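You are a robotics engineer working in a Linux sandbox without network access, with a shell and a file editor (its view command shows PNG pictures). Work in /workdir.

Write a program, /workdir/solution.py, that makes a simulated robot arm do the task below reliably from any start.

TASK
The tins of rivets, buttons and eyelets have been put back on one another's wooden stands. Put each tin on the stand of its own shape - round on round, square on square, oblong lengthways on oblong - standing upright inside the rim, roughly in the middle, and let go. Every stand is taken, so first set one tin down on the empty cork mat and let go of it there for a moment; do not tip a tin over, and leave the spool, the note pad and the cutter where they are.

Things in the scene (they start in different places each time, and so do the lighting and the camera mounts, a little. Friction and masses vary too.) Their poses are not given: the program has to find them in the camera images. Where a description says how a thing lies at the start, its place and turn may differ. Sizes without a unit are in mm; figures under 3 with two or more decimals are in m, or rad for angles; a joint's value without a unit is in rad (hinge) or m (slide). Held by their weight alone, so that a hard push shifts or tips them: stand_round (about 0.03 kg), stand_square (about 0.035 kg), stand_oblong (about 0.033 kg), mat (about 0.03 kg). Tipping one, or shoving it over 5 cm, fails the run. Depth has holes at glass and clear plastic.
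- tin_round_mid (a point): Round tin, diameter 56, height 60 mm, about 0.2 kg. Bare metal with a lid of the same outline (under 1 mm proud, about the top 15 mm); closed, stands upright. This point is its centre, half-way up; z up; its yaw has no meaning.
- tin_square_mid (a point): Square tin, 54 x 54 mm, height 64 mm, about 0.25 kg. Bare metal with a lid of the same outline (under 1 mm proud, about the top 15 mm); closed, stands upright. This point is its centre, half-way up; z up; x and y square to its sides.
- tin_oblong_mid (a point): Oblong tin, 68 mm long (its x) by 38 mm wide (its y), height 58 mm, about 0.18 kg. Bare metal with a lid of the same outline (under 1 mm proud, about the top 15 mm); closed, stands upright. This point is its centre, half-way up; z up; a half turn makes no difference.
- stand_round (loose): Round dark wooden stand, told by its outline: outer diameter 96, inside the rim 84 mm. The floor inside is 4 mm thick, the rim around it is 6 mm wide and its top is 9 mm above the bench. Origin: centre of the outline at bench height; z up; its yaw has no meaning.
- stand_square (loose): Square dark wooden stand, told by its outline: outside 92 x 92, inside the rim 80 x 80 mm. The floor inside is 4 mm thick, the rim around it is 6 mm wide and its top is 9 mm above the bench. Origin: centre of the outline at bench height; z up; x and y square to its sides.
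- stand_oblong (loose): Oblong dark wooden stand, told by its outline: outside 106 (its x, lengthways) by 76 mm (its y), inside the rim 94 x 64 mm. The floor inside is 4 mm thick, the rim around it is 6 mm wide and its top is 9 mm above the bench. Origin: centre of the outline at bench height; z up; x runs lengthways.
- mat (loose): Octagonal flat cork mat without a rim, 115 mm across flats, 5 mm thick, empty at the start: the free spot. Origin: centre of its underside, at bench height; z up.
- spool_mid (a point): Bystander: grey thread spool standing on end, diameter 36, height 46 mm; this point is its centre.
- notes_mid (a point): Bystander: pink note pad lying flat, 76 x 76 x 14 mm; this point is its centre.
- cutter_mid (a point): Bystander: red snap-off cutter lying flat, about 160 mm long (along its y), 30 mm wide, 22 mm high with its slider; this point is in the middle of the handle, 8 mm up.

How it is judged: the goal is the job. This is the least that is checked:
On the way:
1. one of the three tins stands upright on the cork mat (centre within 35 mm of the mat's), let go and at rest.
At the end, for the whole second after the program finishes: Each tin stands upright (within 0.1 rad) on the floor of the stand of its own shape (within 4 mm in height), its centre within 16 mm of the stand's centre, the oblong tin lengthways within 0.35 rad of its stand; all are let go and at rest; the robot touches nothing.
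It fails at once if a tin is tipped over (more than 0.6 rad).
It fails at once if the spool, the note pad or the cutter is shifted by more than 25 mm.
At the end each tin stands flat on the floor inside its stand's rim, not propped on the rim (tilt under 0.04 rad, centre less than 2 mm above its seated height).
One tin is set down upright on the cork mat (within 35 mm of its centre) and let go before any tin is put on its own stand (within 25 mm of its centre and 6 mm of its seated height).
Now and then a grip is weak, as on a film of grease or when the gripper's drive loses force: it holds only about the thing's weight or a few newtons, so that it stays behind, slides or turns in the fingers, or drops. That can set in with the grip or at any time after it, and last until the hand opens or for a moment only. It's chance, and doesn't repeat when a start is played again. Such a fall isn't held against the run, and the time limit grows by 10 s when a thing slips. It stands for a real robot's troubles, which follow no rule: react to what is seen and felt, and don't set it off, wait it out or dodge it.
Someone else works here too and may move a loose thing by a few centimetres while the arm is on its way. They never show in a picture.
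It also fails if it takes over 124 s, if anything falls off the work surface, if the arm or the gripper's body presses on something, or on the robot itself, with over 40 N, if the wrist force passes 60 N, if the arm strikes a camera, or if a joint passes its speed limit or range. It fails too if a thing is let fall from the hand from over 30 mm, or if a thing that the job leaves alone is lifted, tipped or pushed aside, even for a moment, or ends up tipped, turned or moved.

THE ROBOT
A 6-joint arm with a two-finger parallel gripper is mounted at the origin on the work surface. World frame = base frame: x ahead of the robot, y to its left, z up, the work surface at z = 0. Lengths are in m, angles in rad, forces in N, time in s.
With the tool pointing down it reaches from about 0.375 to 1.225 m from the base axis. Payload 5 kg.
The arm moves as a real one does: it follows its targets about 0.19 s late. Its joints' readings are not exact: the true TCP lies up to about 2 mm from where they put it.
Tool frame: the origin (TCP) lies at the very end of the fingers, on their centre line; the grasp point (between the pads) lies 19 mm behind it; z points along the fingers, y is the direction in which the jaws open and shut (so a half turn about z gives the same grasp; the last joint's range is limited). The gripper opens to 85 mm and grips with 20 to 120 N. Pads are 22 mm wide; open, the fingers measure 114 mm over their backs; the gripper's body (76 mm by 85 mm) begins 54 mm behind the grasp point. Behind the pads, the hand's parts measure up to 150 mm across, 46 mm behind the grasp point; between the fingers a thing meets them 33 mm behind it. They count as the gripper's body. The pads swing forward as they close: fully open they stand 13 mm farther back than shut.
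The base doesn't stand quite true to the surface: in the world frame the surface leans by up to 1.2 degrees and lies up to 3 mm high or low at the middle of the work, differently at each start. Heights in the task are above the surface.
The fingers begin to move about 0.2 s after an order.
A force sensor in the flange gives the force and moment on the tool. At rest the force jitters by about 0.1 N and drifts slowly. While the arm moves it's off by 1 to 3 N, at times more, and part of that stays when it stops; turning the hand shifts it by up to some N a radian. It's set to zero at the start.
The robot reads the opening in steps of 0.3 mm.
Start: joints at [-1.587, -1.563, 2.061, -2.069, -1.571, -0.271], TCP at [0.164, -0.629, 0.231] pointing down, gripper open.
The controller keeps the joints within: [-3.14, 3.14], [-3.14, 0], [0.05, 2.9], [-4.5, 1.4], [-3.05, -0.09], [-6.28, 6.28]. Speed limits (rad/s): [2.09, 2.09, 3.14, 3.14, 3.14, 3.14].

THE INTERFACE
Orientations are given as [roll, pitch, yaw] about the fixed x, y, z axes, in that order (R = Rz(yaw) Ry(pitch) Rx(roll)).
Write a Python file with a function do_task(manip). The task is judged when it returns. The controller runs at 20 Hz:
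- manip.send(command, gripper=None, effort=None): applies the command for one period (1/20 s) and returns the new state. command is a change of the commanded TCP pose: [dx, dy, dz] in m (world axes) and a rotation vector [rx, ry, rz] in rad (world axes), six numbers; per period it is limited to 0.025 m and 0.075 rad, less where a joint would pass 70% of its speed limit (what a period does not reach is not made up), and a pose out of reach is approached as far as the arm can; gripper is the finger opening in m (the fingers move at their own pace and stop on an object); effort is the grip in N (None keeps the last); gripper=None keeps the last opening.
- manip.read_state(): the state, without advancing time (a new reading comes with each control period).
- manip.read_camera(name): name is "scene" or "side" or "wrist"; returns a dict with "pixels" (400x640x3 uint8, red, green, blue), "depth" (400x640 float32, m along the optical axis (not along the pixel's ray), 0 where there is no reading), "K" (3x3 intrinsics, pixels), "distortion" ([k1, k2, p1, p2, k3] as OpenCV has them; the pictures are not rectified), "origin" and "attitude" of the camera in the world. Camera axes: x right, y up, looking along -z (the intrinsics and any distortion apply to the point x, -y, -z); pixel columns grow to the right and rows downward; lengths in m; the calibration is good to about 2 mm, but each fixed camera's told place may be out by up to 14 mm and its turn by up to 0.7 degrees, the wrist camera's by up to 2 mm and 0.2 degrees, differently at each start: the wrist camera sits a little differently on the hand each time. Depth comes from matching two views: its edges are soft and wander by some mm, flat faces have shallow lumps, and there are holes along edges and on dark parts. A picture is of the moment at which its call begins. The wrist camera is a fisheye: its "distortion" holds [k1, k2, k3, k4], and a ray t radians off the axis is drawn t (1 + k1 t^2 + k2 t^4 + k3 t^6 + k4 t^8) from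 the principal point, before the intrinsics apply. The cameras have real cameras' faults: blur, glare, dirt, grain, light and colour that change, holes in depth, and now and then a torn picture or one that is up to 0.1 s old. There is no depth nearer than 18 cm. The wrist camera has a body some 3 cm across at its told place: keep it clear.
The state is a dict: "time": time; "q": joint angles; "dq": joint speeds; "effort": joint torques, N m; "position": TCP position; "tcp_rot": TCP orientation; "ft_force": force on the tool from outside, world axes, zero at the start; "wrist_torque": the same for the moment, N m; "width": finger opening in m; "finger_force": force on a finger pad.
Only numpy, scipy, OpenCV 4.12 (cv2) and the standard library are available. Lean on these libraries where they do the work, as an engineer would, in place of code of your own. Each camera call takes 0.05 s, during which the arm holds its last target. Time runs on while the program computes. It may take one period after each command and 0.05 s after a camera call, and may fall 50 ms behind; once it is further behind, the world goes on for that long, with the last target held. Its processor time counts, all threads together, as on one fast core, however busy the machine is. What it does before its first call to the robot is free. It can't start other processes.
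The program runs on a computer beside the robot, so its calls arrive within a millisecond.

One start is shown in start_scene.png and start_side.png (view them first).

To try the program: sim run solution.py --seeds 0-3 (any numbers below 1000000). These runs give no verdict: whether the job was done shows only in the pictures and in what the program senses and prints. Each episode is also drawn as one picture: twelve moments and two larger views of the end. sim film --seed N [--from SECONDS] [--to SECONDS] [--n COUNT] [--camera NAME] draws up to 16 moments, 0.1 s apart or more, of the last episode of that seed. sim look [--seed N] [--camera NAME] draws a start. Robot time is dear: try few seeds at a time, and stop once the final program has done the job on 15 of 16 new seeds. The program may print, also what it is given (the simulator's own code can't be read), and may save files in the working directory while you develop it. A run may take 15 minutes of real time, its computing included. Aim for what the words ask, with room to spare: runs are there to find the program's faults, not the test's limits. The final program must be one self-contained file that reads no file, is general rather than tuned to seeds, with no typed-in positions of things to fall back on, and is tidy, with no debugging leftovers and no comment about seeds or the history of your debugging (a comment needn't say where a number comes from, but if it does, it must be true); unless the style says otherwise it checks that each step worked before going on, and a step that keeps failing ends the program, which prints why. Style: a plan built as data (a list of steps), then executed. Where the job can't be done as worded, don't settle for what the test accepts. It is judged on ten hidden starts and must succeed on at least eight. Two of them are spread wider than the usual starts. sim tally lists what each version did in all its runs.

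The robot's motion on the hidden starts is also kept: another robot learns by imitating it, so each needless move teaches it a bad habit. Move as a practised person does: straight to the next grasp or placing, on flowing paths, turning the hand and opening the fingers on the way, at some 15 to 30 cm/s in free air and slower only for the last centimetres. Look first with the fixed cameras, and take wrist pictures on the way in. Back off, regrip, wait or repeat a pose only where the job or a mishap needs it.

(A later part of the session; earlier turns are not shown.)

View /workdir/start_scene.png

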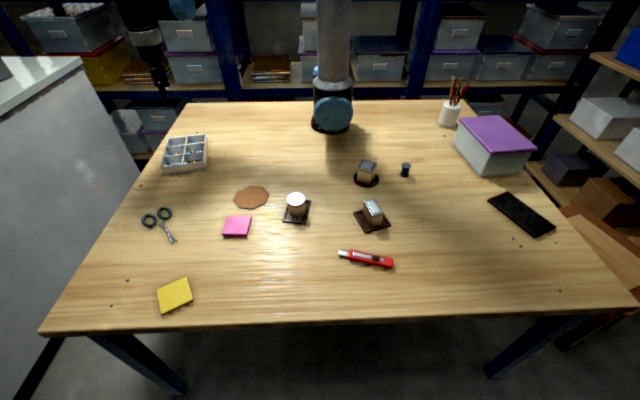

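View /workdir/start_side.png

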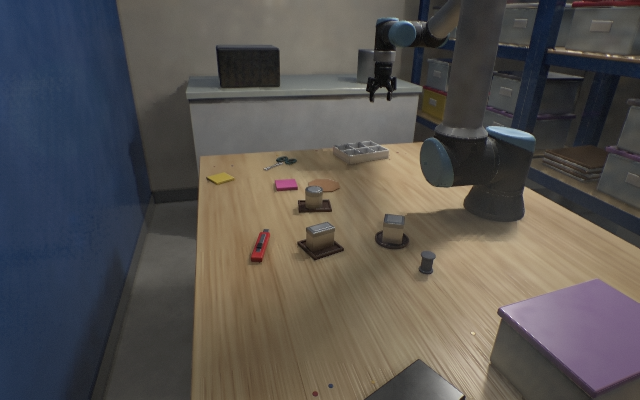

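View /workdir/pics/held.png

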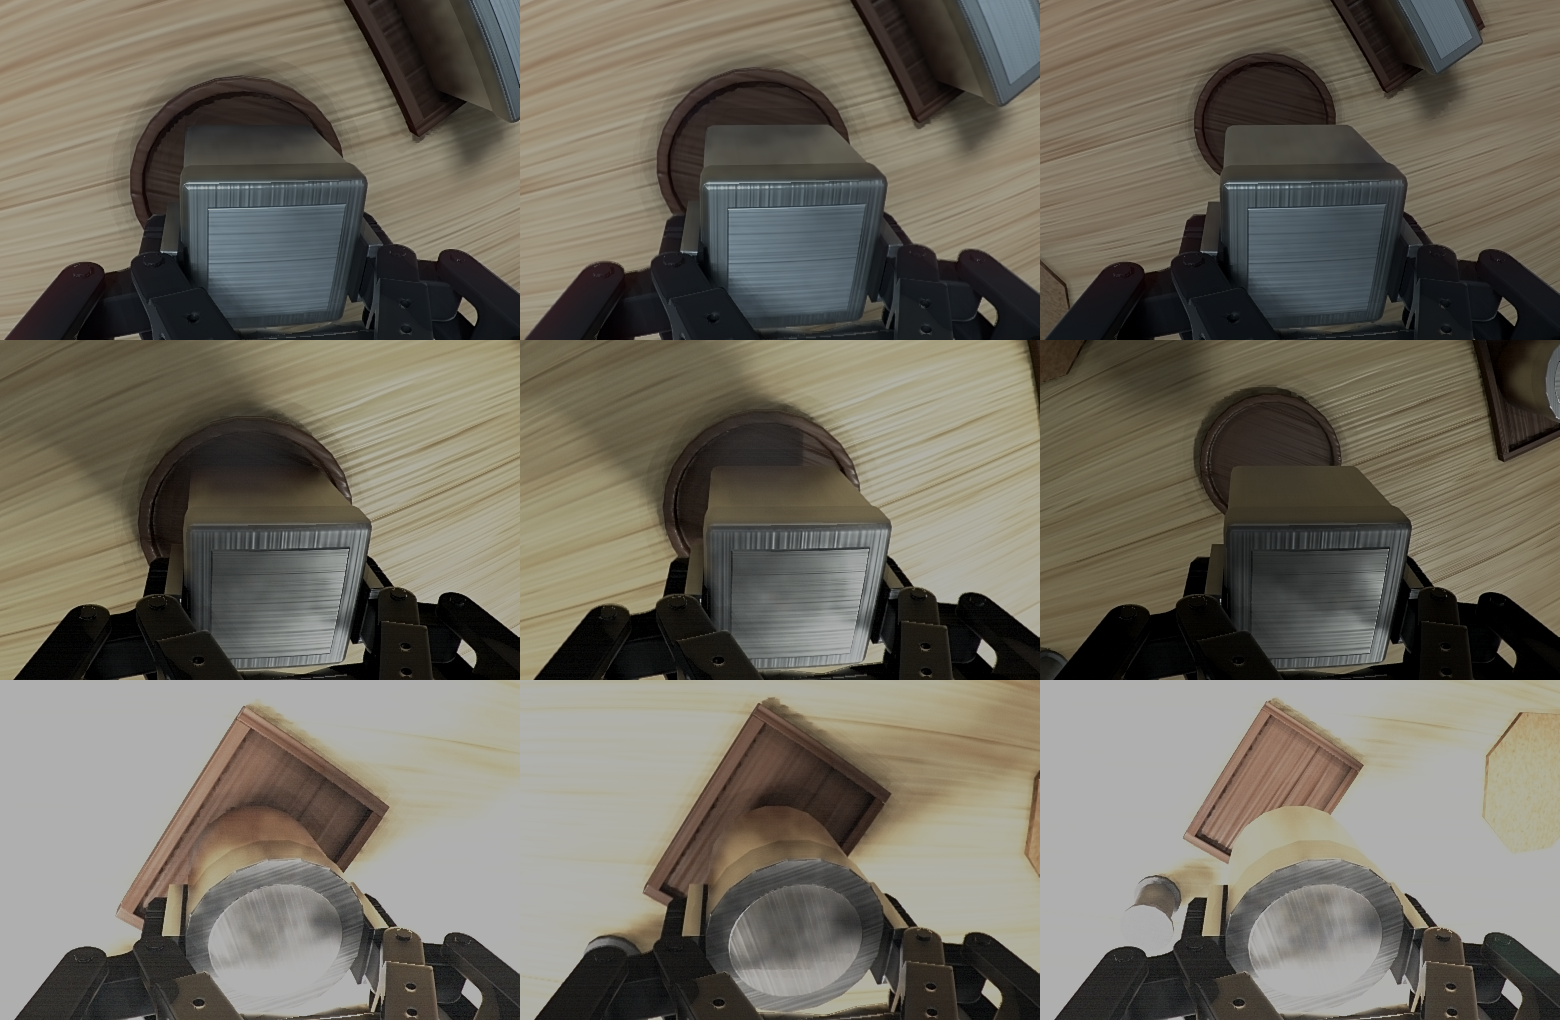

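```bash
cd /workdir; cat > p1.py <<'E'
"""Put each tin on the stand of its own shape, using the cork mat as the free spot.

The fixed cameras give the layout, from which the plan is built as a list of steps.
The wrist camera refines each target on the way in, watches the tin in the hand and
checks each placing on the way out.

Positions are bench coordinates: world x and y, and the height above the bench.
"""
import itertools
from collections import namedtuple
from dataclasses import dataclass

import cv2
import numpy as np
from scipy.spatial.transform import Rotation

cv2.setNumThreads(1)


class Failure(Exception):
    """The job cannot go on."""


class Mishap(Exception):
    """One attempt at a step went wrong; the step may be tried again."""


# ---------------------------------------------------------------- the things

@dataclass(frozen=True)
class Shape:
    role: str           # tin, stand or mat
    form: str           # round, square, oblong or octagon
    length: float
    width: float
    height: float
    seat: float = 0.0   # height at which a tin stands on it

    def __str__(self):
        return "mat" if self.role == "mat" else f"{self.form} {self.role}"

    @property
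    def period(self):
        """The smallest turn that leaves the outline as it was; 0 if any turn does."""
        return {"round": 0.0, "octagon": np.pi / 4, "square": np.pi / 2, "oblong": np.pi}[self.form]

    @property
    def radius(self):
        boxy = self.form in ("square", "oblong")
        return np.hypot(self.length, self.width) / 2 if boxy else self.length / 2

    def outline(self, yaw=0.0):
        """48 points round the outline and their outward normals."""
        sides = {"round": 48, "octagon": 8}.get(self.form, 4)
        side, place = np.divmod(np.arange(48), 48 // sides)
        angle = side * 2 * np.pi / sides
        normal = np.c_[np.cos(angle), np.sin(angle)]
        along = ((place + 0.5) * sides / 24 - 1) * np.tan(np.pi / sides) * 0.94
        points = (normal + along[:, None] * normal @ turn(np.pi / 2).T) * [self.length / 2, self.width / 2]
        return points @ turn(yaw).T, normal @ turn(yaw).T


FORMS = ("round", "square", "oblong")
TINS = {"round": Shape("tin", "round", 0.056, 0.056, 0.060),
        "square": Shape("tin", "square", 0.054, 0.054, 0.064),
        "oblong": Shape("tin", "oblong", 0.068, 0.038, 0.058)}
STANDS = {"round": Shape("stand", "round", 0.096, 0.096, 0.009, 0.004),
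          "square": Shape("stand", "square", 0.092, 0.092, 0.009, 0.004),
          "oblong": Shape("stand", "oblong", 0.106, 0.076, 0.009, 0.004)}
MAT = Shape("mat", "octagon", 0.115, 0.115, 0.005, 0.005)


@dataclass(eq=False)
class Thing:
    """What is believed about one tin, stand or mat."""
    shape: Shape
    xy: np.ndarray
    yaw: float
    base: float = 0.0   # height of its underside
    tilt: float = 0.0

    @property
    def top(self):
        return self.base + self.shape.height

    def corners(self, margin):
        """Points on its bottom and top outlines, grown by a margin."""
        points, normals = self.shape.outline(self.yaw)
        ring = self.xy + points + margin * normals
        return np.vstack([np.c_[ring, np.full(len(ring), h)] for h in (self.base, self.top)])


def turn(angle):
    c, s = np.cos(angle), np.sin(angle)
    return np.array([[c, -s], [s, c]])


def wrap(angle, period):
    return (angle + period / 2) % period - period / 2 if period else 0.0


def distance(a, b):
    return float(np.hypot(a[0] - b[0], a[1] - b[1]))


def bench_frame(plane, xy):
    """Rotation and shift from bench to world coordinates, for the plane z = ax + by + c near xy."""
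    normal = np.array([-plane[0], -plane[1], 1.0])
    rot = Rotation.from_rotvec(np.cross([0, 0, 1], normal / np.linalg.norm(normal))).as_matrix()
    return rot, np.r_[xy, plane @ np.r_[xy, 1]] - rot @ np.r_[xy, 0]


# ---------------------------------------------------------------- pictures

WORK_AREA = np.array([[0.15, -0.55], [0.95, 0.55]])   # the part of the bench that is searched
HAND_ROW = 255                                        # the fingers show below this row of a wrist picture

Fit = namedtuple("Fit", "xy yaw score support agreement pinned")


class Lens:
    """A camera's optics, in OpenCV's camera axes."""

    def __init__(self, frame):
        self.K = np.array(frame["K"], float)
        self.D = np.array(frame["distortion"], float)
        self.fisheye = len(self.D) == 4
        self.model = cv2.fisheye if self.fisheye else cv2
        rows, cols = frame["depth"].shape
        grid = np.stack(np.meshgrid(np.arange(1.5, cols, 4), np.arange(1.5, rows, 4)), -1)
        rays = self.model.undistortPoints(grid.reshape(-1, 1, 2), self.K, self.D).reshape(grid.shape)
        rays = cv2.resize(rays.astype(np.float32), (cols, rows))
        self.rays = np.dstack([rays, np.ones((rows, cols), np.float32)])

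    def project(self, points):
        zero = np.zeros(3)
        return self.model.projectPoints(points.reshape(-1, 1, 3), zero, zero, self.K, self.D)[0].reshape(-1, 2)

    def plane_map(self, corner, step_u, step_v, size):
        """The pixels that show a flat grid, as maps for cv2.remap."""
        warp = np.linalg.inv(np.c_[step_u, step_v, corner])
        return self.model.initUndistortRectifyMap(self.K, self.D, warp, np.eye(3), size, cv2.CV_32FC1)


class View:
    """One picture, levelled on the bench that its own depth shows."""

    def __init__(self, frame, lens, plane, slack):
        self.lens, self.pixels, self.depth = lens, frame["pixels"], frame["depth"]
        self.world_rot = Rotation.from_euler("xyz", frame["attitude"]).as_matrix() * [1, -1, -1]
        self.world_origin = np.array(frame["origin"], float)
        self.plane, self.sees_bench = self._fit_bench(plane, slack)
        rot, shift = bench_frame(self.plane, self.world_origin[:2])
        self.rot, self.origin = rot.T @ self.world_rot, rot.T @ (self.world_origin - shift)
        self.valid = self.depth > 0
        self.height = self.depth * (lens.rays @ self.rot[2].astype(np.float32)) + np.float32(self.origin[2])
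        self.hidden = np.zeros(self.depth.shape, np.uint8)   # what covers the bench without giving depth
        if lens.fisheye:
            self.hidden[HAND_ROW:] = 1

    def _fit_bench(self, guess, slack):
        depth = self.depth[2::6, 2::6]
        points = (self.lens.rays[2::6, 2::6] * depth[..., None])[depth > 0] @ self.world_rot.T + self.world_origin
        if not self.lens.fisheye:
            points = points[in_work_area(points)]
        basis = np.c_[points[:, :2], np.ones(len(points))]
        plane, near = guess, np.abs(points[:, 2] - basis @ guess) < slack
        for _ in range(7):
            if near.sum() < 600:
                return guess, False
            plane = np.linalg.solve(basis[near].T @ basis[near], basis[near].T @ points[near, 2])
            error = np.abs(points[:, 2] - basis @ plane)
            near = error < 3 * np.median(error[near])
        return (plane, True) if np.hypot(*plane[:2]) < 0.06 else (guess, False)

    def points(self, mask):
        """Bench coordinates of the chosen pixels that have a depth."""
        mask = mask & self.valid
        return (self.lens.rays[mask] * self.depth[mask][:, None]) @ self.rot.T + self.origin

    def pixels_of(self, points):
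        return self.lens.project((points - self.origin) @ self.rot)

    def hide(self, tin):
        hull = cv2.convexHull(np.round(self.pixels_of(tin.corners(0.003))).astype(np.int32))
        cv2.fillConvexPoly(self.hidden, hull, 1)


def in_work_area(points):
    return np.all((points[:, :2] > WORK_AREA[0]) & (points[:, :2] < WORK_AREA[1]), axis=1)


class EdgeMap:
    """A top-down map of the edges that a tin, a stand or the mat would show around a place.

    Each cell holds the outward direction of an edge (at most of unit length) and whether it is in view.
    """

    def __init__(self, view, role, top, centre, reach, cell=0.002):
        thickness = {"tin": 0.004, "stand": STANDS["round"].height, "mat": MAT.height}[role]
        level = top - thickness / 2
        half = int((reach + (0.05 if role == "tin" else 0.08)) / cell)
        self.cell, self.centre, self.reach = cell, np.array(centre), reach
        self.corner = self.centre - half * cell
        self.blur = 0.002 if view.lens.fisheye else 0.003
        # Seen aslant, a thing's outline is drawn out along the line of sight.
        self.smear = (self.centre - view.origin[:2]) / (view.origin[2] - level) * thickness / 2
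        maps = view.lens.plane_map((np.r_[self.corner, level] - view.origin) @ view.rot,
                                   view.rot[0] * cell, view.rot[1] * cell, (2 * half + 1,) * 2)
        height = cv2.remap(view.height, *maps, cv2.INTER_NEAREST)
        valid = cv2.remap(view.depth, *maps, cv2.INTER_NEAREST) > 0
        hidden = cv2.remap(view.hidden, *maps, cv2.INTER_NEAREST, borderValue=1) > 0
        clear = valid | ~hidden

        if role == "tin":
            depth_of_lid = 0.008 if view.lens.fisheye else 0.024
            lid = np.where(valid, np.clip((height - top) / depth_of_lid + 1.25, 0, 1), 0.5)
            if view.lens.fisheye:
                lid = np.maximum(lid, cv2.morphologyEx(lid, cv2.MORPH_CLOSE, np.ones((5, 5))) * ~valid)
            cues = [(lid, clear & ~(valid & (height > top + 0.025)), 0.5)]
        else:
            tall = cv2.dilate((valid & (height > 0.018)).astype(np.uint8), np.ones((3, 3))) > 0
            colour = np.log(cv2.remap(view.pixels, *maps, cv2.INTER_LINEAR).astype(np.float32) + 4)
            if role == "stand":
                cues = [(-colour.mean(axis=2), clear & ~tall, 0.4)]
            else:
                cues = [(colour[..., 0] - 1.2 * colour[..., 1], clear & ~tall, 0.1)]
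            if view.lens.fisheye:
                cues.append((np.clip(height / top, 0, 1), valid & ~tall, 0.4))
        total = sum(self._edges(*cue) for cue in cues)
        self.field = total / np.maximum(total[..., 2:], 1)

    def _edges(self, image, known, contrast):
        sigma = self.blur / self.cell
        weight = cv2.GaussianBlur(known.astype(np.float32), (0, 0), sigma)
        smooth = cv2.GaussianBlur((image * known).astype(np.float32), (0, 0), sigma) / np.maximum(weight, 1e-3)
        dy, dx = np.gradient(smooth * np.float32(-sigma * np.sqrt(2 * np.pi)))
        size = np.sqrt(dx ** 2 + dy ** 2 + contrast ** 2)
        return np.dstack([dx / size, dy / size, np.ones_like(dx)]) * (weight > 0.7)[..., None]

    def _outline(self, shape, yaw):
        points, normals = shape.outline(yaw)
        return points + np.tanh(4 * normals @ self.smear / (np.hypot(*self.smear) + 1e-9))[:, None] * self.smear, normals

    def find(self, shape, yaws=None, avoid=()):
        """The best fit of the shape's outline, keeping out of the (centre, radius) discs in avoid."""
        if yaws is None or not shape.period:
            yaws = np.arange(0, shape.period + 1e-6, 0.16)
        span = int(self.reach / self.cell)
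        first = len(self.field) // 2 - span
        windows = np.lib.stride_tricks.sliding_window_view(
            np.ascontiguousarray(self.field.transpose(2, 0, 1)), (2 * span + 1,) * 2, axis=(1, 2))
        places = self.centre + self.cell * np.stack(np.meshgrid(*[np.arange(-span, span + 1)] * 2), -1)
        barred = sum(np.linalg.norm(places - xy, axis=-1) < radius for xy, radius in avoid)
        best = (-np.inf, None, None)
        for yaw in yaws:
            points, normals = self._outline(shape, yaw)
            u, v = (first + np.round(points / self.cell).astype(int)).T
            weights = np.r_[normals.T, np.full((1, len(u)), -0.25)].astype(np.float32)
            scores = np.tensordot(weights, windows[:, v, u], 2) - 1000 * barred
            peak = np.unravel_index(np.argmax(scores), scores.shape)
            if scores[peak] > best[0]:
                best = (scores[peak], places[peak], yaw)
        return self._refine(shape, *best[1:])

    def _sample(self, points):
        grid = ((points - self.corner) / self.cell).astype(np.float32)
        return cv2.remap(self.field, grid, None, cv2.INTER_LINEAR)

    def _refine(self, shape, xy, yaw):
        offsets = np.linspace(-2.5, 2.5, 11) * self.blur
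        for _ in range(3):
            points, normals = self._outline(shape, yaw)
            field = self._sample((xy + points)[:, None] + offsets[:, None] * normals[:, None])
            profile = np.maximum(np.einsum("ijk,ik->ij", field[..., :2], normals), 0) ** 4
            miss = profile @ offsets / (profile.sum(axis=1) + 1e-9)
            weight = profile.max(axis=1) / (1 + (miss / self.blur) ** 2)
            lever = (points[:, 0] * normals[:, 1] - points[:, 1] * normals[:, 0]) / shape.radius
            jacobian = np.c_[normals, lever * bool(shape.period)]
            step = np.linalg.solve(jacobian.T * weight @ jacobian + 0.1 * np.eye(3), jacobian.T @ (weight * miss))
            xy, yaw = xy + step[:2], yaw + step[2] / shape.radius
        points, normals = self._outline(shape, yaw)
        field = self._sample((xy + points)[None])[0]
        match = np.maximum(np.sum(field[:, :2] * normals, axis=1), 0)
        support, in_view = np.mean(match ** 2), np.mean(field[:, 2])
        return Fit(xy, yaw, support - 0.25 * in_view, support, support / max(in_view, 0.01),
                   np.linalg.eigvalsh(normals.T * match ** 2 @ normals / len(match))[0])


# ---------------------------------------------------------------- the layout, from the fixed cameras

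def tin_candidates(view):
    """Places where something of a tin's size and height stands."""
    points = view.points((view.height > 0.051) & (view.height < 0.15))
    points = points[in_work_area(points) & (np.hypot(points[:, 0], points[:, 1]) > 0.25)]
    cells = tuple(((points[:, :2] - WORK_AREA[0]) / 0.006).astype(int).T)
    grid = np.zeros((np.ptp(WORK_AREA, axis=0) / 0.006).astype(int) + 1, np.uint8)
    grid[cells] = 1
    count, labels = cv2.connectedComponents(grid)
    blobs = (points[labels[cells] == label] for label in range(1, count))
    return [np.mean(blob[:, :2], axis=0) for blob in blobs
            if len(blob) > 25 and 0.055 < np.percentile(blob[:, 2], 85) < 0.082
            and 0.025 < np.ptp(blob[:, :2], axis=0).max() < 0.105]


def joint_fit(maps, shape):
    """The summed score and the merged pose of a shape in several cameras' edge maps."""
    fits = [edges.find(shape) for edges in maps]
    best = max(fits, key=lambda fit: fit.score)
    xy = np.mean([fit.xy for fit in fits if fit.score > best.score / 2 or fit is best], axis=0)
    return sum(fit.score for fit in fits), Thing(shape, xy, best.yaw)


def find_pairs(views):
    """The three (tin, stand) pairs: the best naming in which no tin is on its own stand."""
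    places = []
    for view in views:
        places += [xy for xy in tin_candidates(view) if all(distance(xy, old) > 0.06 for old in places)]
    table = []
    for xy in places:
        lids = [EdgeMap(view, "tin", 0.064, xy, 0.036) for view in views]
        rims = [EdgeMap(view, "stand", STANDS["round"].height, xy, 0.04) for view in views]
        table.append(({form: joint_fit(lids, TINS[form]) for form in FORMS},
                      {form: joint_fit(rims, STANDS[form]) for form in FORMS}))
    namings = [[(tins[FORMS[(i + shift) % 3]], stands[FORMS[i]]) for i, (tins, stands) in enumerate(rows)]
               for rows in itertools.permutations(table, 3) for shift in (1, 2)]
    if not namings:
        raise Mishap(f"the fixed cameras show {len(places)} tins, not 3")
    best = max(namings, key=lambda naming: sum(tin[0] + stand[0] for tin, stand in naming))
    return [(tin[1], stand[1]) for tin, stand in best]


def find_mat(views, stands):
    taken = [(stand.xy, 0.08) for stand in stands]
    found = []
    for view in views:
        edges = EdgeMap(view, "mat", MAT.height, WORK_AREA.mean(axis=0), np.ptp(WORK_AREA[:, 1]) / 2 - 0.05, 0.004)
        xy = edges.find(MAT, np.arange(3) * MAT.period / 3, taken).xy
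        found.append(joint_fit([EdgeMap(other, "mat", MAT.height, xy, 0.04) for other in views], MAT))
    score, mat = max(found, key=lambda item: item[0])
    if score < 0.25:
        raise Mishap("the fixed cameras do not show the mat")
    return mat


def find_clutter(view, tins):
    """Rows of x, y and height for whatever else stands tall enough to be in the way."""
    points = view.points((view.height > 0.03) & (view.height < 0.15))
    points = points[in_work_area(points) & (np.hypot(points[:, 0], points[:, 1]) > 0.25)]
    for tin in tins:
        points = points[np.linalg.norm(points[:, :2] - tin.xy, axis=1) > 0.065]
    points = points[np.argsort(-points[:, 2])]
    _, highest, counts = np.unique(np.round(points[:, :2] / 0.015), axis=0, return_index=True, return_counts=True)
    return points[highest[counts > 3]]


# ---------------------------------------------------------------- close looks, from the wrist camera

def near_yaws(thing, wide):
    return None if wide else thing.yaw + 0.15 * np.arange(-3, 4)


def sight_tin(view, tin, others, wide=False):
    """The tin as this wrist picture shows it near its believed place, or None."""
    shape = tin.shape
    top = shape.height + 0.001 if wide else tin.top
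    edges = EdgeMap(view, "tin", top, tin.xy, 0.13 if wide else 0.056)
    fit = edges.find(shape, near_yaws(tin, wide), [(other.xy, 0.035) for other in others])
    if fit.support < 0.42 or fit.agreement < 0.5 or fit.pinned < 0.15:
        return None
    inner = Thing(shape, fit.xy, fit.yaw, top - shape.height).corners(-0.005)[48:]
    mask = np.zeros_like(view.hidden)
    cv2.fillConvexPoly(mask, cv2.convexHull(np.round(view.pixels_of(inner)).astype(np.int32)), 1)
    lid = view.points((mask > 0) & (np.abs(view.height - top) < 0.02))
    if len(lid) < 0.45 * max(mask.sum(), 500):
        return None
    basis = np.c_[lid[:, :2] - fit.xy, np.ones(len(lid))]
    near = np.ones(len(lid), bool)
    for _ in range(3):
        plane = np.linalg.lstsq(basis[near], lid[near, 2], rcond=None)[0]
        error = np.abs(lid[:, 2] - basis @ plane)
        near = error <= 3 * np.median(error)
    # The outline was mapped at the assumed height: slide it along the line of sight to the measured one.
    xy = fit.xy + (view.origin[:2] - fit.xy) * (plane[2] - top) / (view.origin[2] - top)
    return Thing(shape, xy, fit.yaw, plane[2] - shape.height, float(np.hypot(*plane[:2])))


def sight_spot(view, spot, others, wide=False):
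    """The stand or mat as this wrist picture shows it near its believed place, or None."""
    edges = EdgeMap(view, spot.shape.role, spot.shape.height, spot.xy, 0.11 if wide else 0.056)
    fit = edges.find(spot.shape, near_yaws(spot, wide), [(other.xy, 0.06) for other in others])
    if fit.support < 0.22 or fit.agreement < 0.5 or fit.pinned < 0.055:
        return None
    return Thing(spot.shape, fit.xy, fit.yaw)
E
cat > t1.py <<'E'
import pickle,glob,time
from p1 import *
np.set_printoptions(suppress=True,precision=3,linewidth=200)
def draw(im,v,t,c,sc):
    for p in v.pixels_of(t.corners(0)[48:]): cv2.circle(im,tuple(np.round((p+.5)*sc-.5).astype(int).tolist()),1,c,-1)
out=[]
for k,fn in enumerate(sorted(glob.glob('data/st_*'))):
    s,fr=pickle.load(open(fn,'rb'))
    t0=time.process_time()
    vs=[View(f,Lens(f),np.zeros(3),.045) for f in fr[:2]]
    pairs=find_pairs(vs); mat=find_mat(vs,[p[1] for p in pairs]); cl=find_clutter(vs[0],[p[0] for p in pairs])
    print(k,'%.2f'%(time.process_time()-t0),[len(tin_candidates(v)) for v in vs],len(cl),'mat',mat.xy,[round(EdgeMap(v,'mat',.005,mat.xy,.04).find(MAT).score,2) for v in vs])
    for t,st in pairs:
        print('  ',t.shape,'on',st.shape,t.xy,*[np.array([EdgeMap(v,r,h,t.xy,.036).find(D[f]).score for f in FORMS]) for r,h,D in(('tin',.064,TINS),('stand',.009,STANDS)) for v in vs])
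    ims=[]
    for v,sl in zip(vs,((slice(280,580),slice(340,940)),(slice(300,600),slice(420,920)))):
        im=cv2.resize(v.pixels[...,::-1],None,fx=2,fy=2)
        for t,st in pairs: t.base=.004; draw(im,v,t,(0,255,0),2); draw(im,v,st,(255,255,0),2)
        draw(im,v,mat,(255,0,0),2); ims.append(im[sl])
    out.append(np.hstack(ims))
cv2.imwrite('pics/all.png',np.hstack([np.vstack(out[:6]),np.vstack(out[6:])]))
E
OMP_NUM_THREADS=1 python3 t1.py
```

View /workdir/pics/all.png

```text
0 0.31 [3, 3] 52 mat [ 0.574 -0.047] [np.float64(0.49), np.float64(0.46)]
   square tin on round stand [ 0.58 -0.2 ] [0.033 0.129 0.079] [-0.049 -0.009 -0.022] [0.393 0.222 0.164] [0.352 0.197 0.088]
   oblong tin on square stand [ 0.47  -0.311] [-0.04  -0.045  0.046] [-0.077 -0.069 -0.027] [0.331 0.536 0.268] [0.154 0.267 0.155]
   round tin on oblong stand [0.549 0.177] [0.215 0.175 0.09 ] [0.098 0.124 0.017] [0.073 0.169 0.342] [0.12  0.148 0.485]
1 0.28 [3, 3] 55 mat [0.486 0.26 ] [np.float64(0.39), np.float64(0.47)]
   square tin on round stand [ 0.546 -0.284] [0.078 0.118 0.038] [-0.018 -0.04  -0.041] [0.42  0.241 0.203] [0.286 0.169 0.075]
   oblong tin on square stand [ 0.562 -0.005] [-0.03  -0.001  0.148] [-0.03  -0.065  0.02 ] [0.207 0.425 0.196] [0.159 0.357 0.098]
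   round tin on oblong stand [ 0.705 -0.088] [0.185 0.148 0.003] [ 0.014 -0.022  0.049] [0.151 0.219 0.464] [0.052 0.144 0.298]
2 0.26 [3, 3] 34 mat [ 0.47  -0.188] [np.float64(0.46), np.float64(0.26)]
   square tin on round stand [ 0.653 -0.19 ] [0.157 0.223 0.108] [ 0.013  0.011 -0.009] [0.464 0.231 0.175] [0.357 0.187 0.083]
   oblong tin on square stand [0.527 0.036] [0.003 0.002 0.156] [-0.022  0.006  0.063] [0.301 0.502 0.272] [0.176 0.386 0.231]
   round tin on oblong stand [0.657 0.218] [0.225 0.146 0.018] [0.149 0.14  0.025] [0.219 0.233 0.452] [0.091 0.141 0.471]
3 0.28 [3, 3] 46 mat [ 0.451 -0.282] [np.float64(0.48), np.float64(0.3)]
   square tin on round stand [ 0.549 -0.035] [0.068 0.182 0.114] [-0.02  -0.011 -0.034] [0.398 0.211 0.177] [0.198 0.135 0.031]
   oblong tin on square stand [0.443 0.017] [-0.006 -0.057  0.148] [-0.056 -0.058 -0.069] [0.263 0.385 0.242] [0.17  0.393 0.219]
   round tin on oblong stand [0.604 0.13 ] [0.184 0.092 0.101] [ 0.06   0.074 -0.041] [0.139 0.161 0.424] [0.043 0.182 0.431]
4 0.29 [3, 3] 59 mat [0.407 0.136] [np.float64(0.32), np.float64(0.23)]
   square tin on round stand [0.607 0.159] [-0.02   0.008  0.112] [-0.054 -0.023 -0.022] [0.383 0.219 0.177] [0.346 0.158 0.115]
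   oblong tin on square stand [ 0.58  -0.019] [ 0.039 -0.009  0.205] [-0.077 -0.065  0.065] [0.331 0.53  0.354] [0.198 0.337 0.119]
   round tin on oblong stand [ 0.597 -0.341] [0.196 0.126 0.056] [-0.009  0.009 -0.023] [0.205 0.279 0.478] [0.096 0.156 0.386]
5 0.27 [3, 3] 52 mat [ 0.582 -0.16 ] [np.float64(0.6), np.float64(0.51)]
   square tin on round stand [ 0.438 -0.182] [0.031 0.086 0.043] [ 0.049  0.042 -0.049] [0.281 0.121 0.093] [0.336 0.176 0.156]
   oblong tin on square stand [0.586 0.064] [-0.03  -0.062  0.158] [-0.041 -0.025  0.085] [0.272 0.483 0.209] [0.216 0.447 0.279]
   round tin on oblong stand [0.573 0.28 ] [0.211 0.153 0.002] [0.169 0.104 0.026] [0.149 0.225 0.438] [0.093 0.222 0.428]
6 0.27 [3, 3] 51 mat [0.5   0.326] [np.float64(0.59), np.float64(0.36)]
   square tin on round stand [0.591 0.067] [0.096 0.119 0.047] [0.056 0.131 0.017] [0.498 0.272 0.207] [0.346 0.134 0.065]
   oblong tin on square stand [ 0.647 -0.041] [-0.002  0.019  0.183] [-0.036 -0.027 -0.051] [0.253 0.466 0.287] [0.098 0.29  0.214]
   round tin on oblong stand [ 0.555 -0.246] [0.153 0.075 0.054] [-0.041 -0.042 -0.033] [0.186 0.238 0.462] [0.077 0.146 0.373]
Traceback (most recent call last):
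  File "/workdir/t1.py", line 11, in <module>
    pairs=find_pairs(vs); mat=find_mat(vs,[p[1] for p in pairs]); cl=find_clutter(vs[0],[p[0] for p in pairs])
                              ~~~~~~~~^^^^^^^^^^^^^^^^^^^^^^^^^^
  File "/workdir/p1.py", line 342, in find_mat
    raise Mishap("the fixed cameras do not show the mat")
p1.Mishap: the fixed cameras do not show the mat
```

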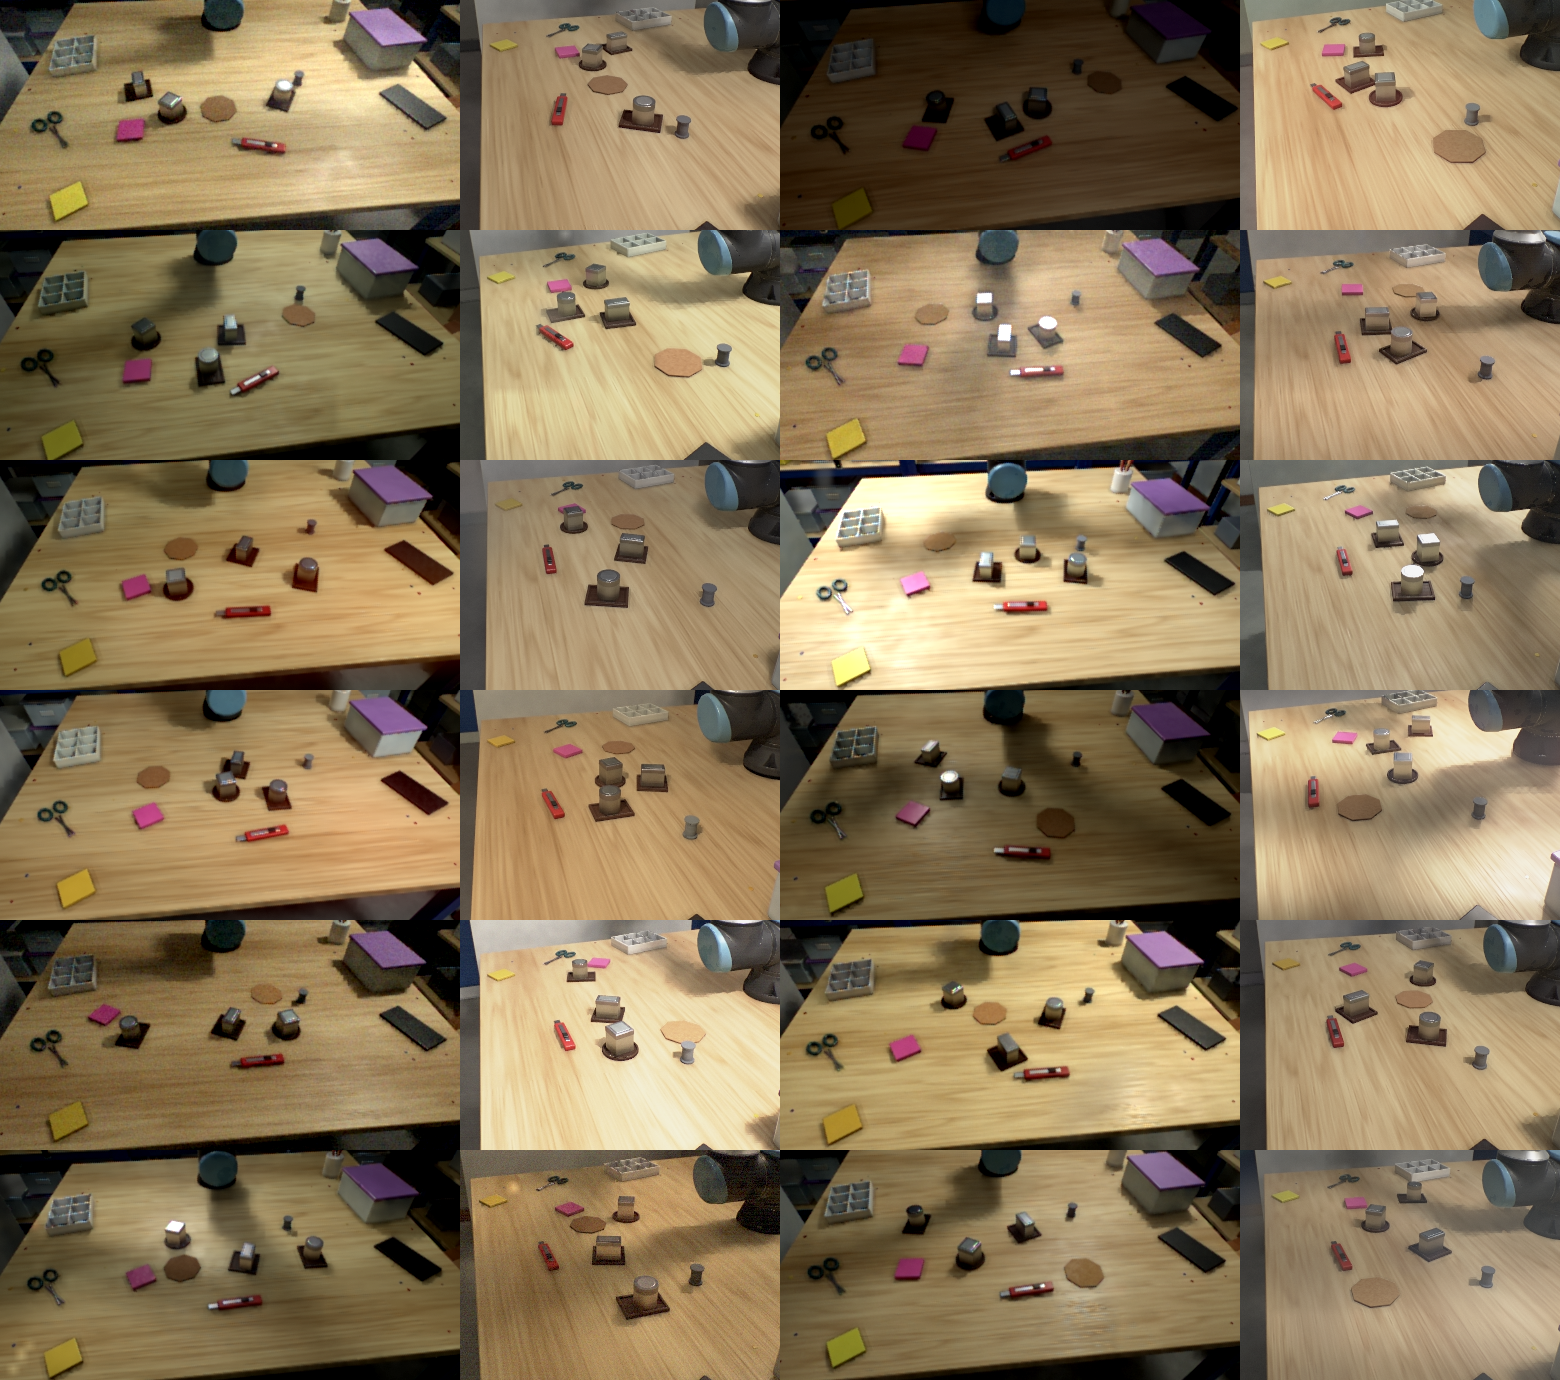

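```bash
cd /workdir; cat > t2.py <<'E'
import pickle,glob
from p1 import *
rows=[];big=[]
def n8(a,lo,hi): return cv2.cvtColor(np.clip((a-lo)/(hi-lo)*255,0,255).astype(np.uint8),cv2.COLOR_GRAY2BGR)
for k,fn in enumerate(sorted(glob.glob('data/st_*'))):
    s,fr=pickle.load(open(fn,'rb'))
    vs=[View(f,Lens(f),np.zeros(3),.045) for f in fr[:2]]
    row=[]
    for xy in tin_candidates(vs[0]):
      for v in vs:
        maps=v.lens.plane_map((np.r_[xy-.06,.062]-v.origin)@v.rot,v.rot[0]*.0012,v.rot[1]*.0012,(100,100))
        c=cv2.remap(v.pixels,*maps,1); h=cv2.remap(v.height,*maps,0); ok=cv2.remap(v.depth,*maps,0)>0
        l=np.log(c.astype(np.float32)+4); b=l[...,2]-l[...,0]; b-=np.median(b)
        hh=n8(h,0,.07); hh[~ok]=(0,0,160)
        row+=[c[...,::-1],hh,n8(b,-.3,.7)]
    rows.append(np.hstack(row)[:,:1800])
    if k in(3,6,7,8):
      r=[]
      for v in vs:
        maps=v.lens.plane_map((np.r_[.25,-.45,0]-v.origin)@v.rot,v.rot[0]*.002,v.rot[1]*.002,(250,400))
        c=cv2.remap(v.pixels,*maps,1);l=np.log(c.astype(np.float32)+4); b=l[...,0]-1.2*l[...,1]; b-=np.median(b);b2=l[...,0]-1.2*l[...,2]; b2-=np.median(b2)
        r+=[c[...,::-1],n8(b,-.2,.4),n8(b2,-.3,.6)]
      big.append(np.hstack(r))
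cv2.imwrite('pics/a.png',np.vstack(rows));cv2.imwrite('pics/b.png',np.vstack(big))
E
python3 t2.py
```

View /workdir/pics/a.png

View /workdir/pics/b.png

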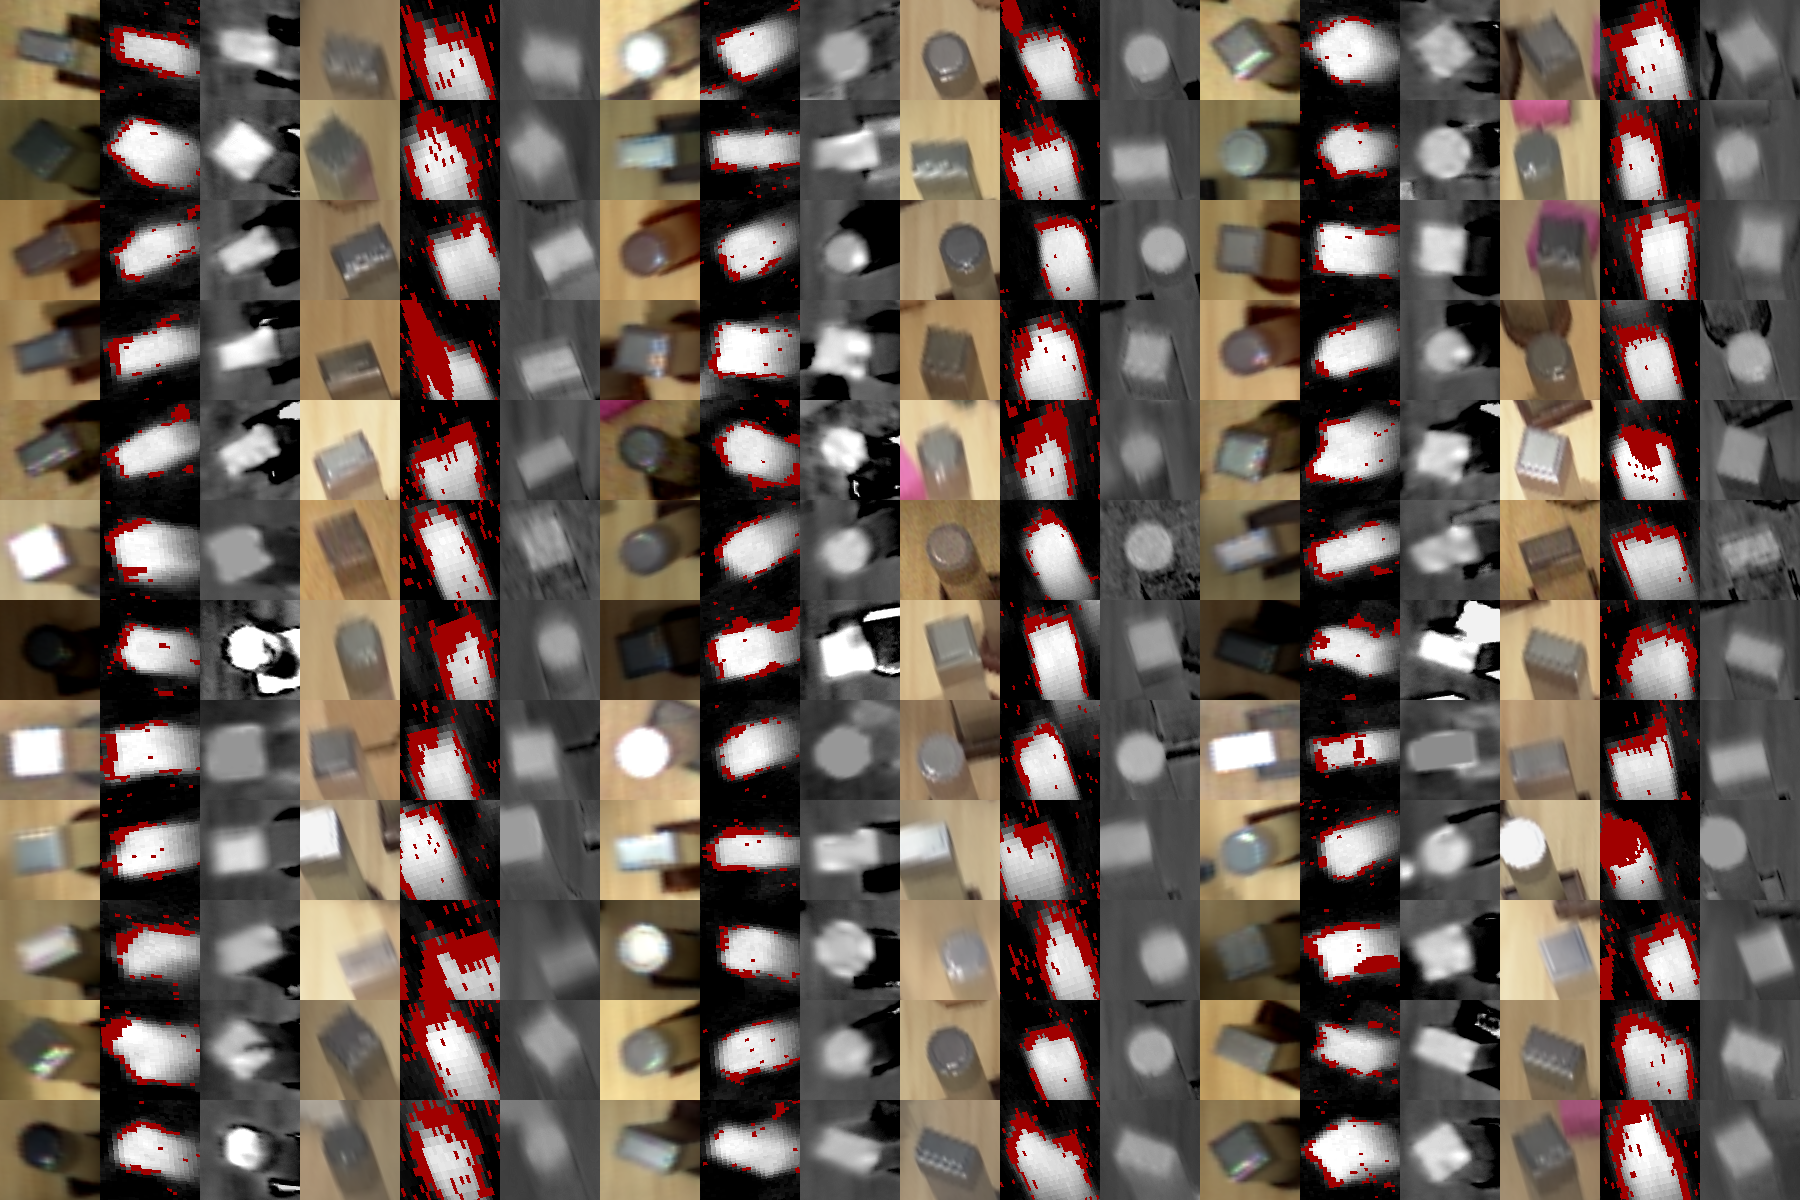

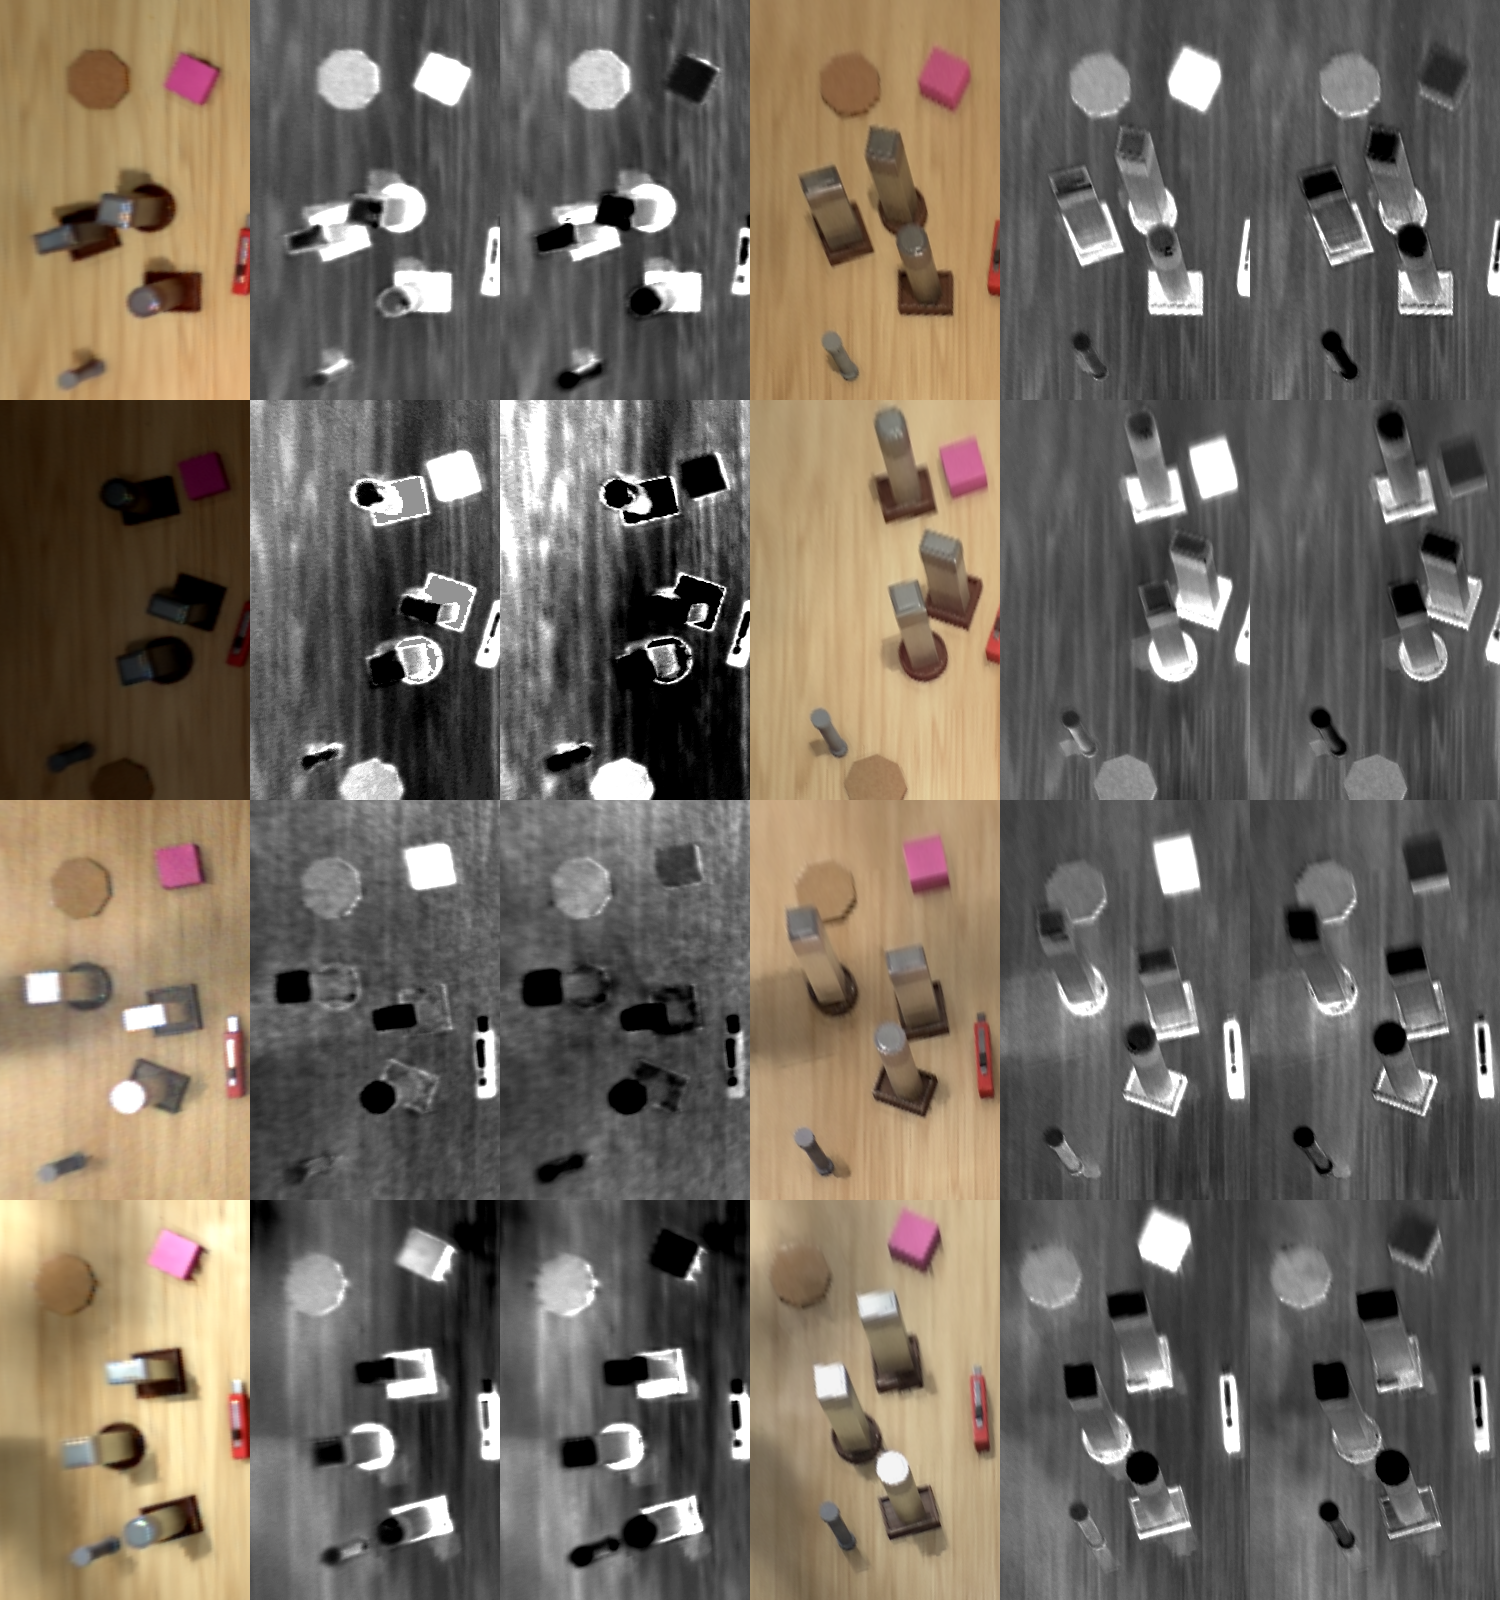

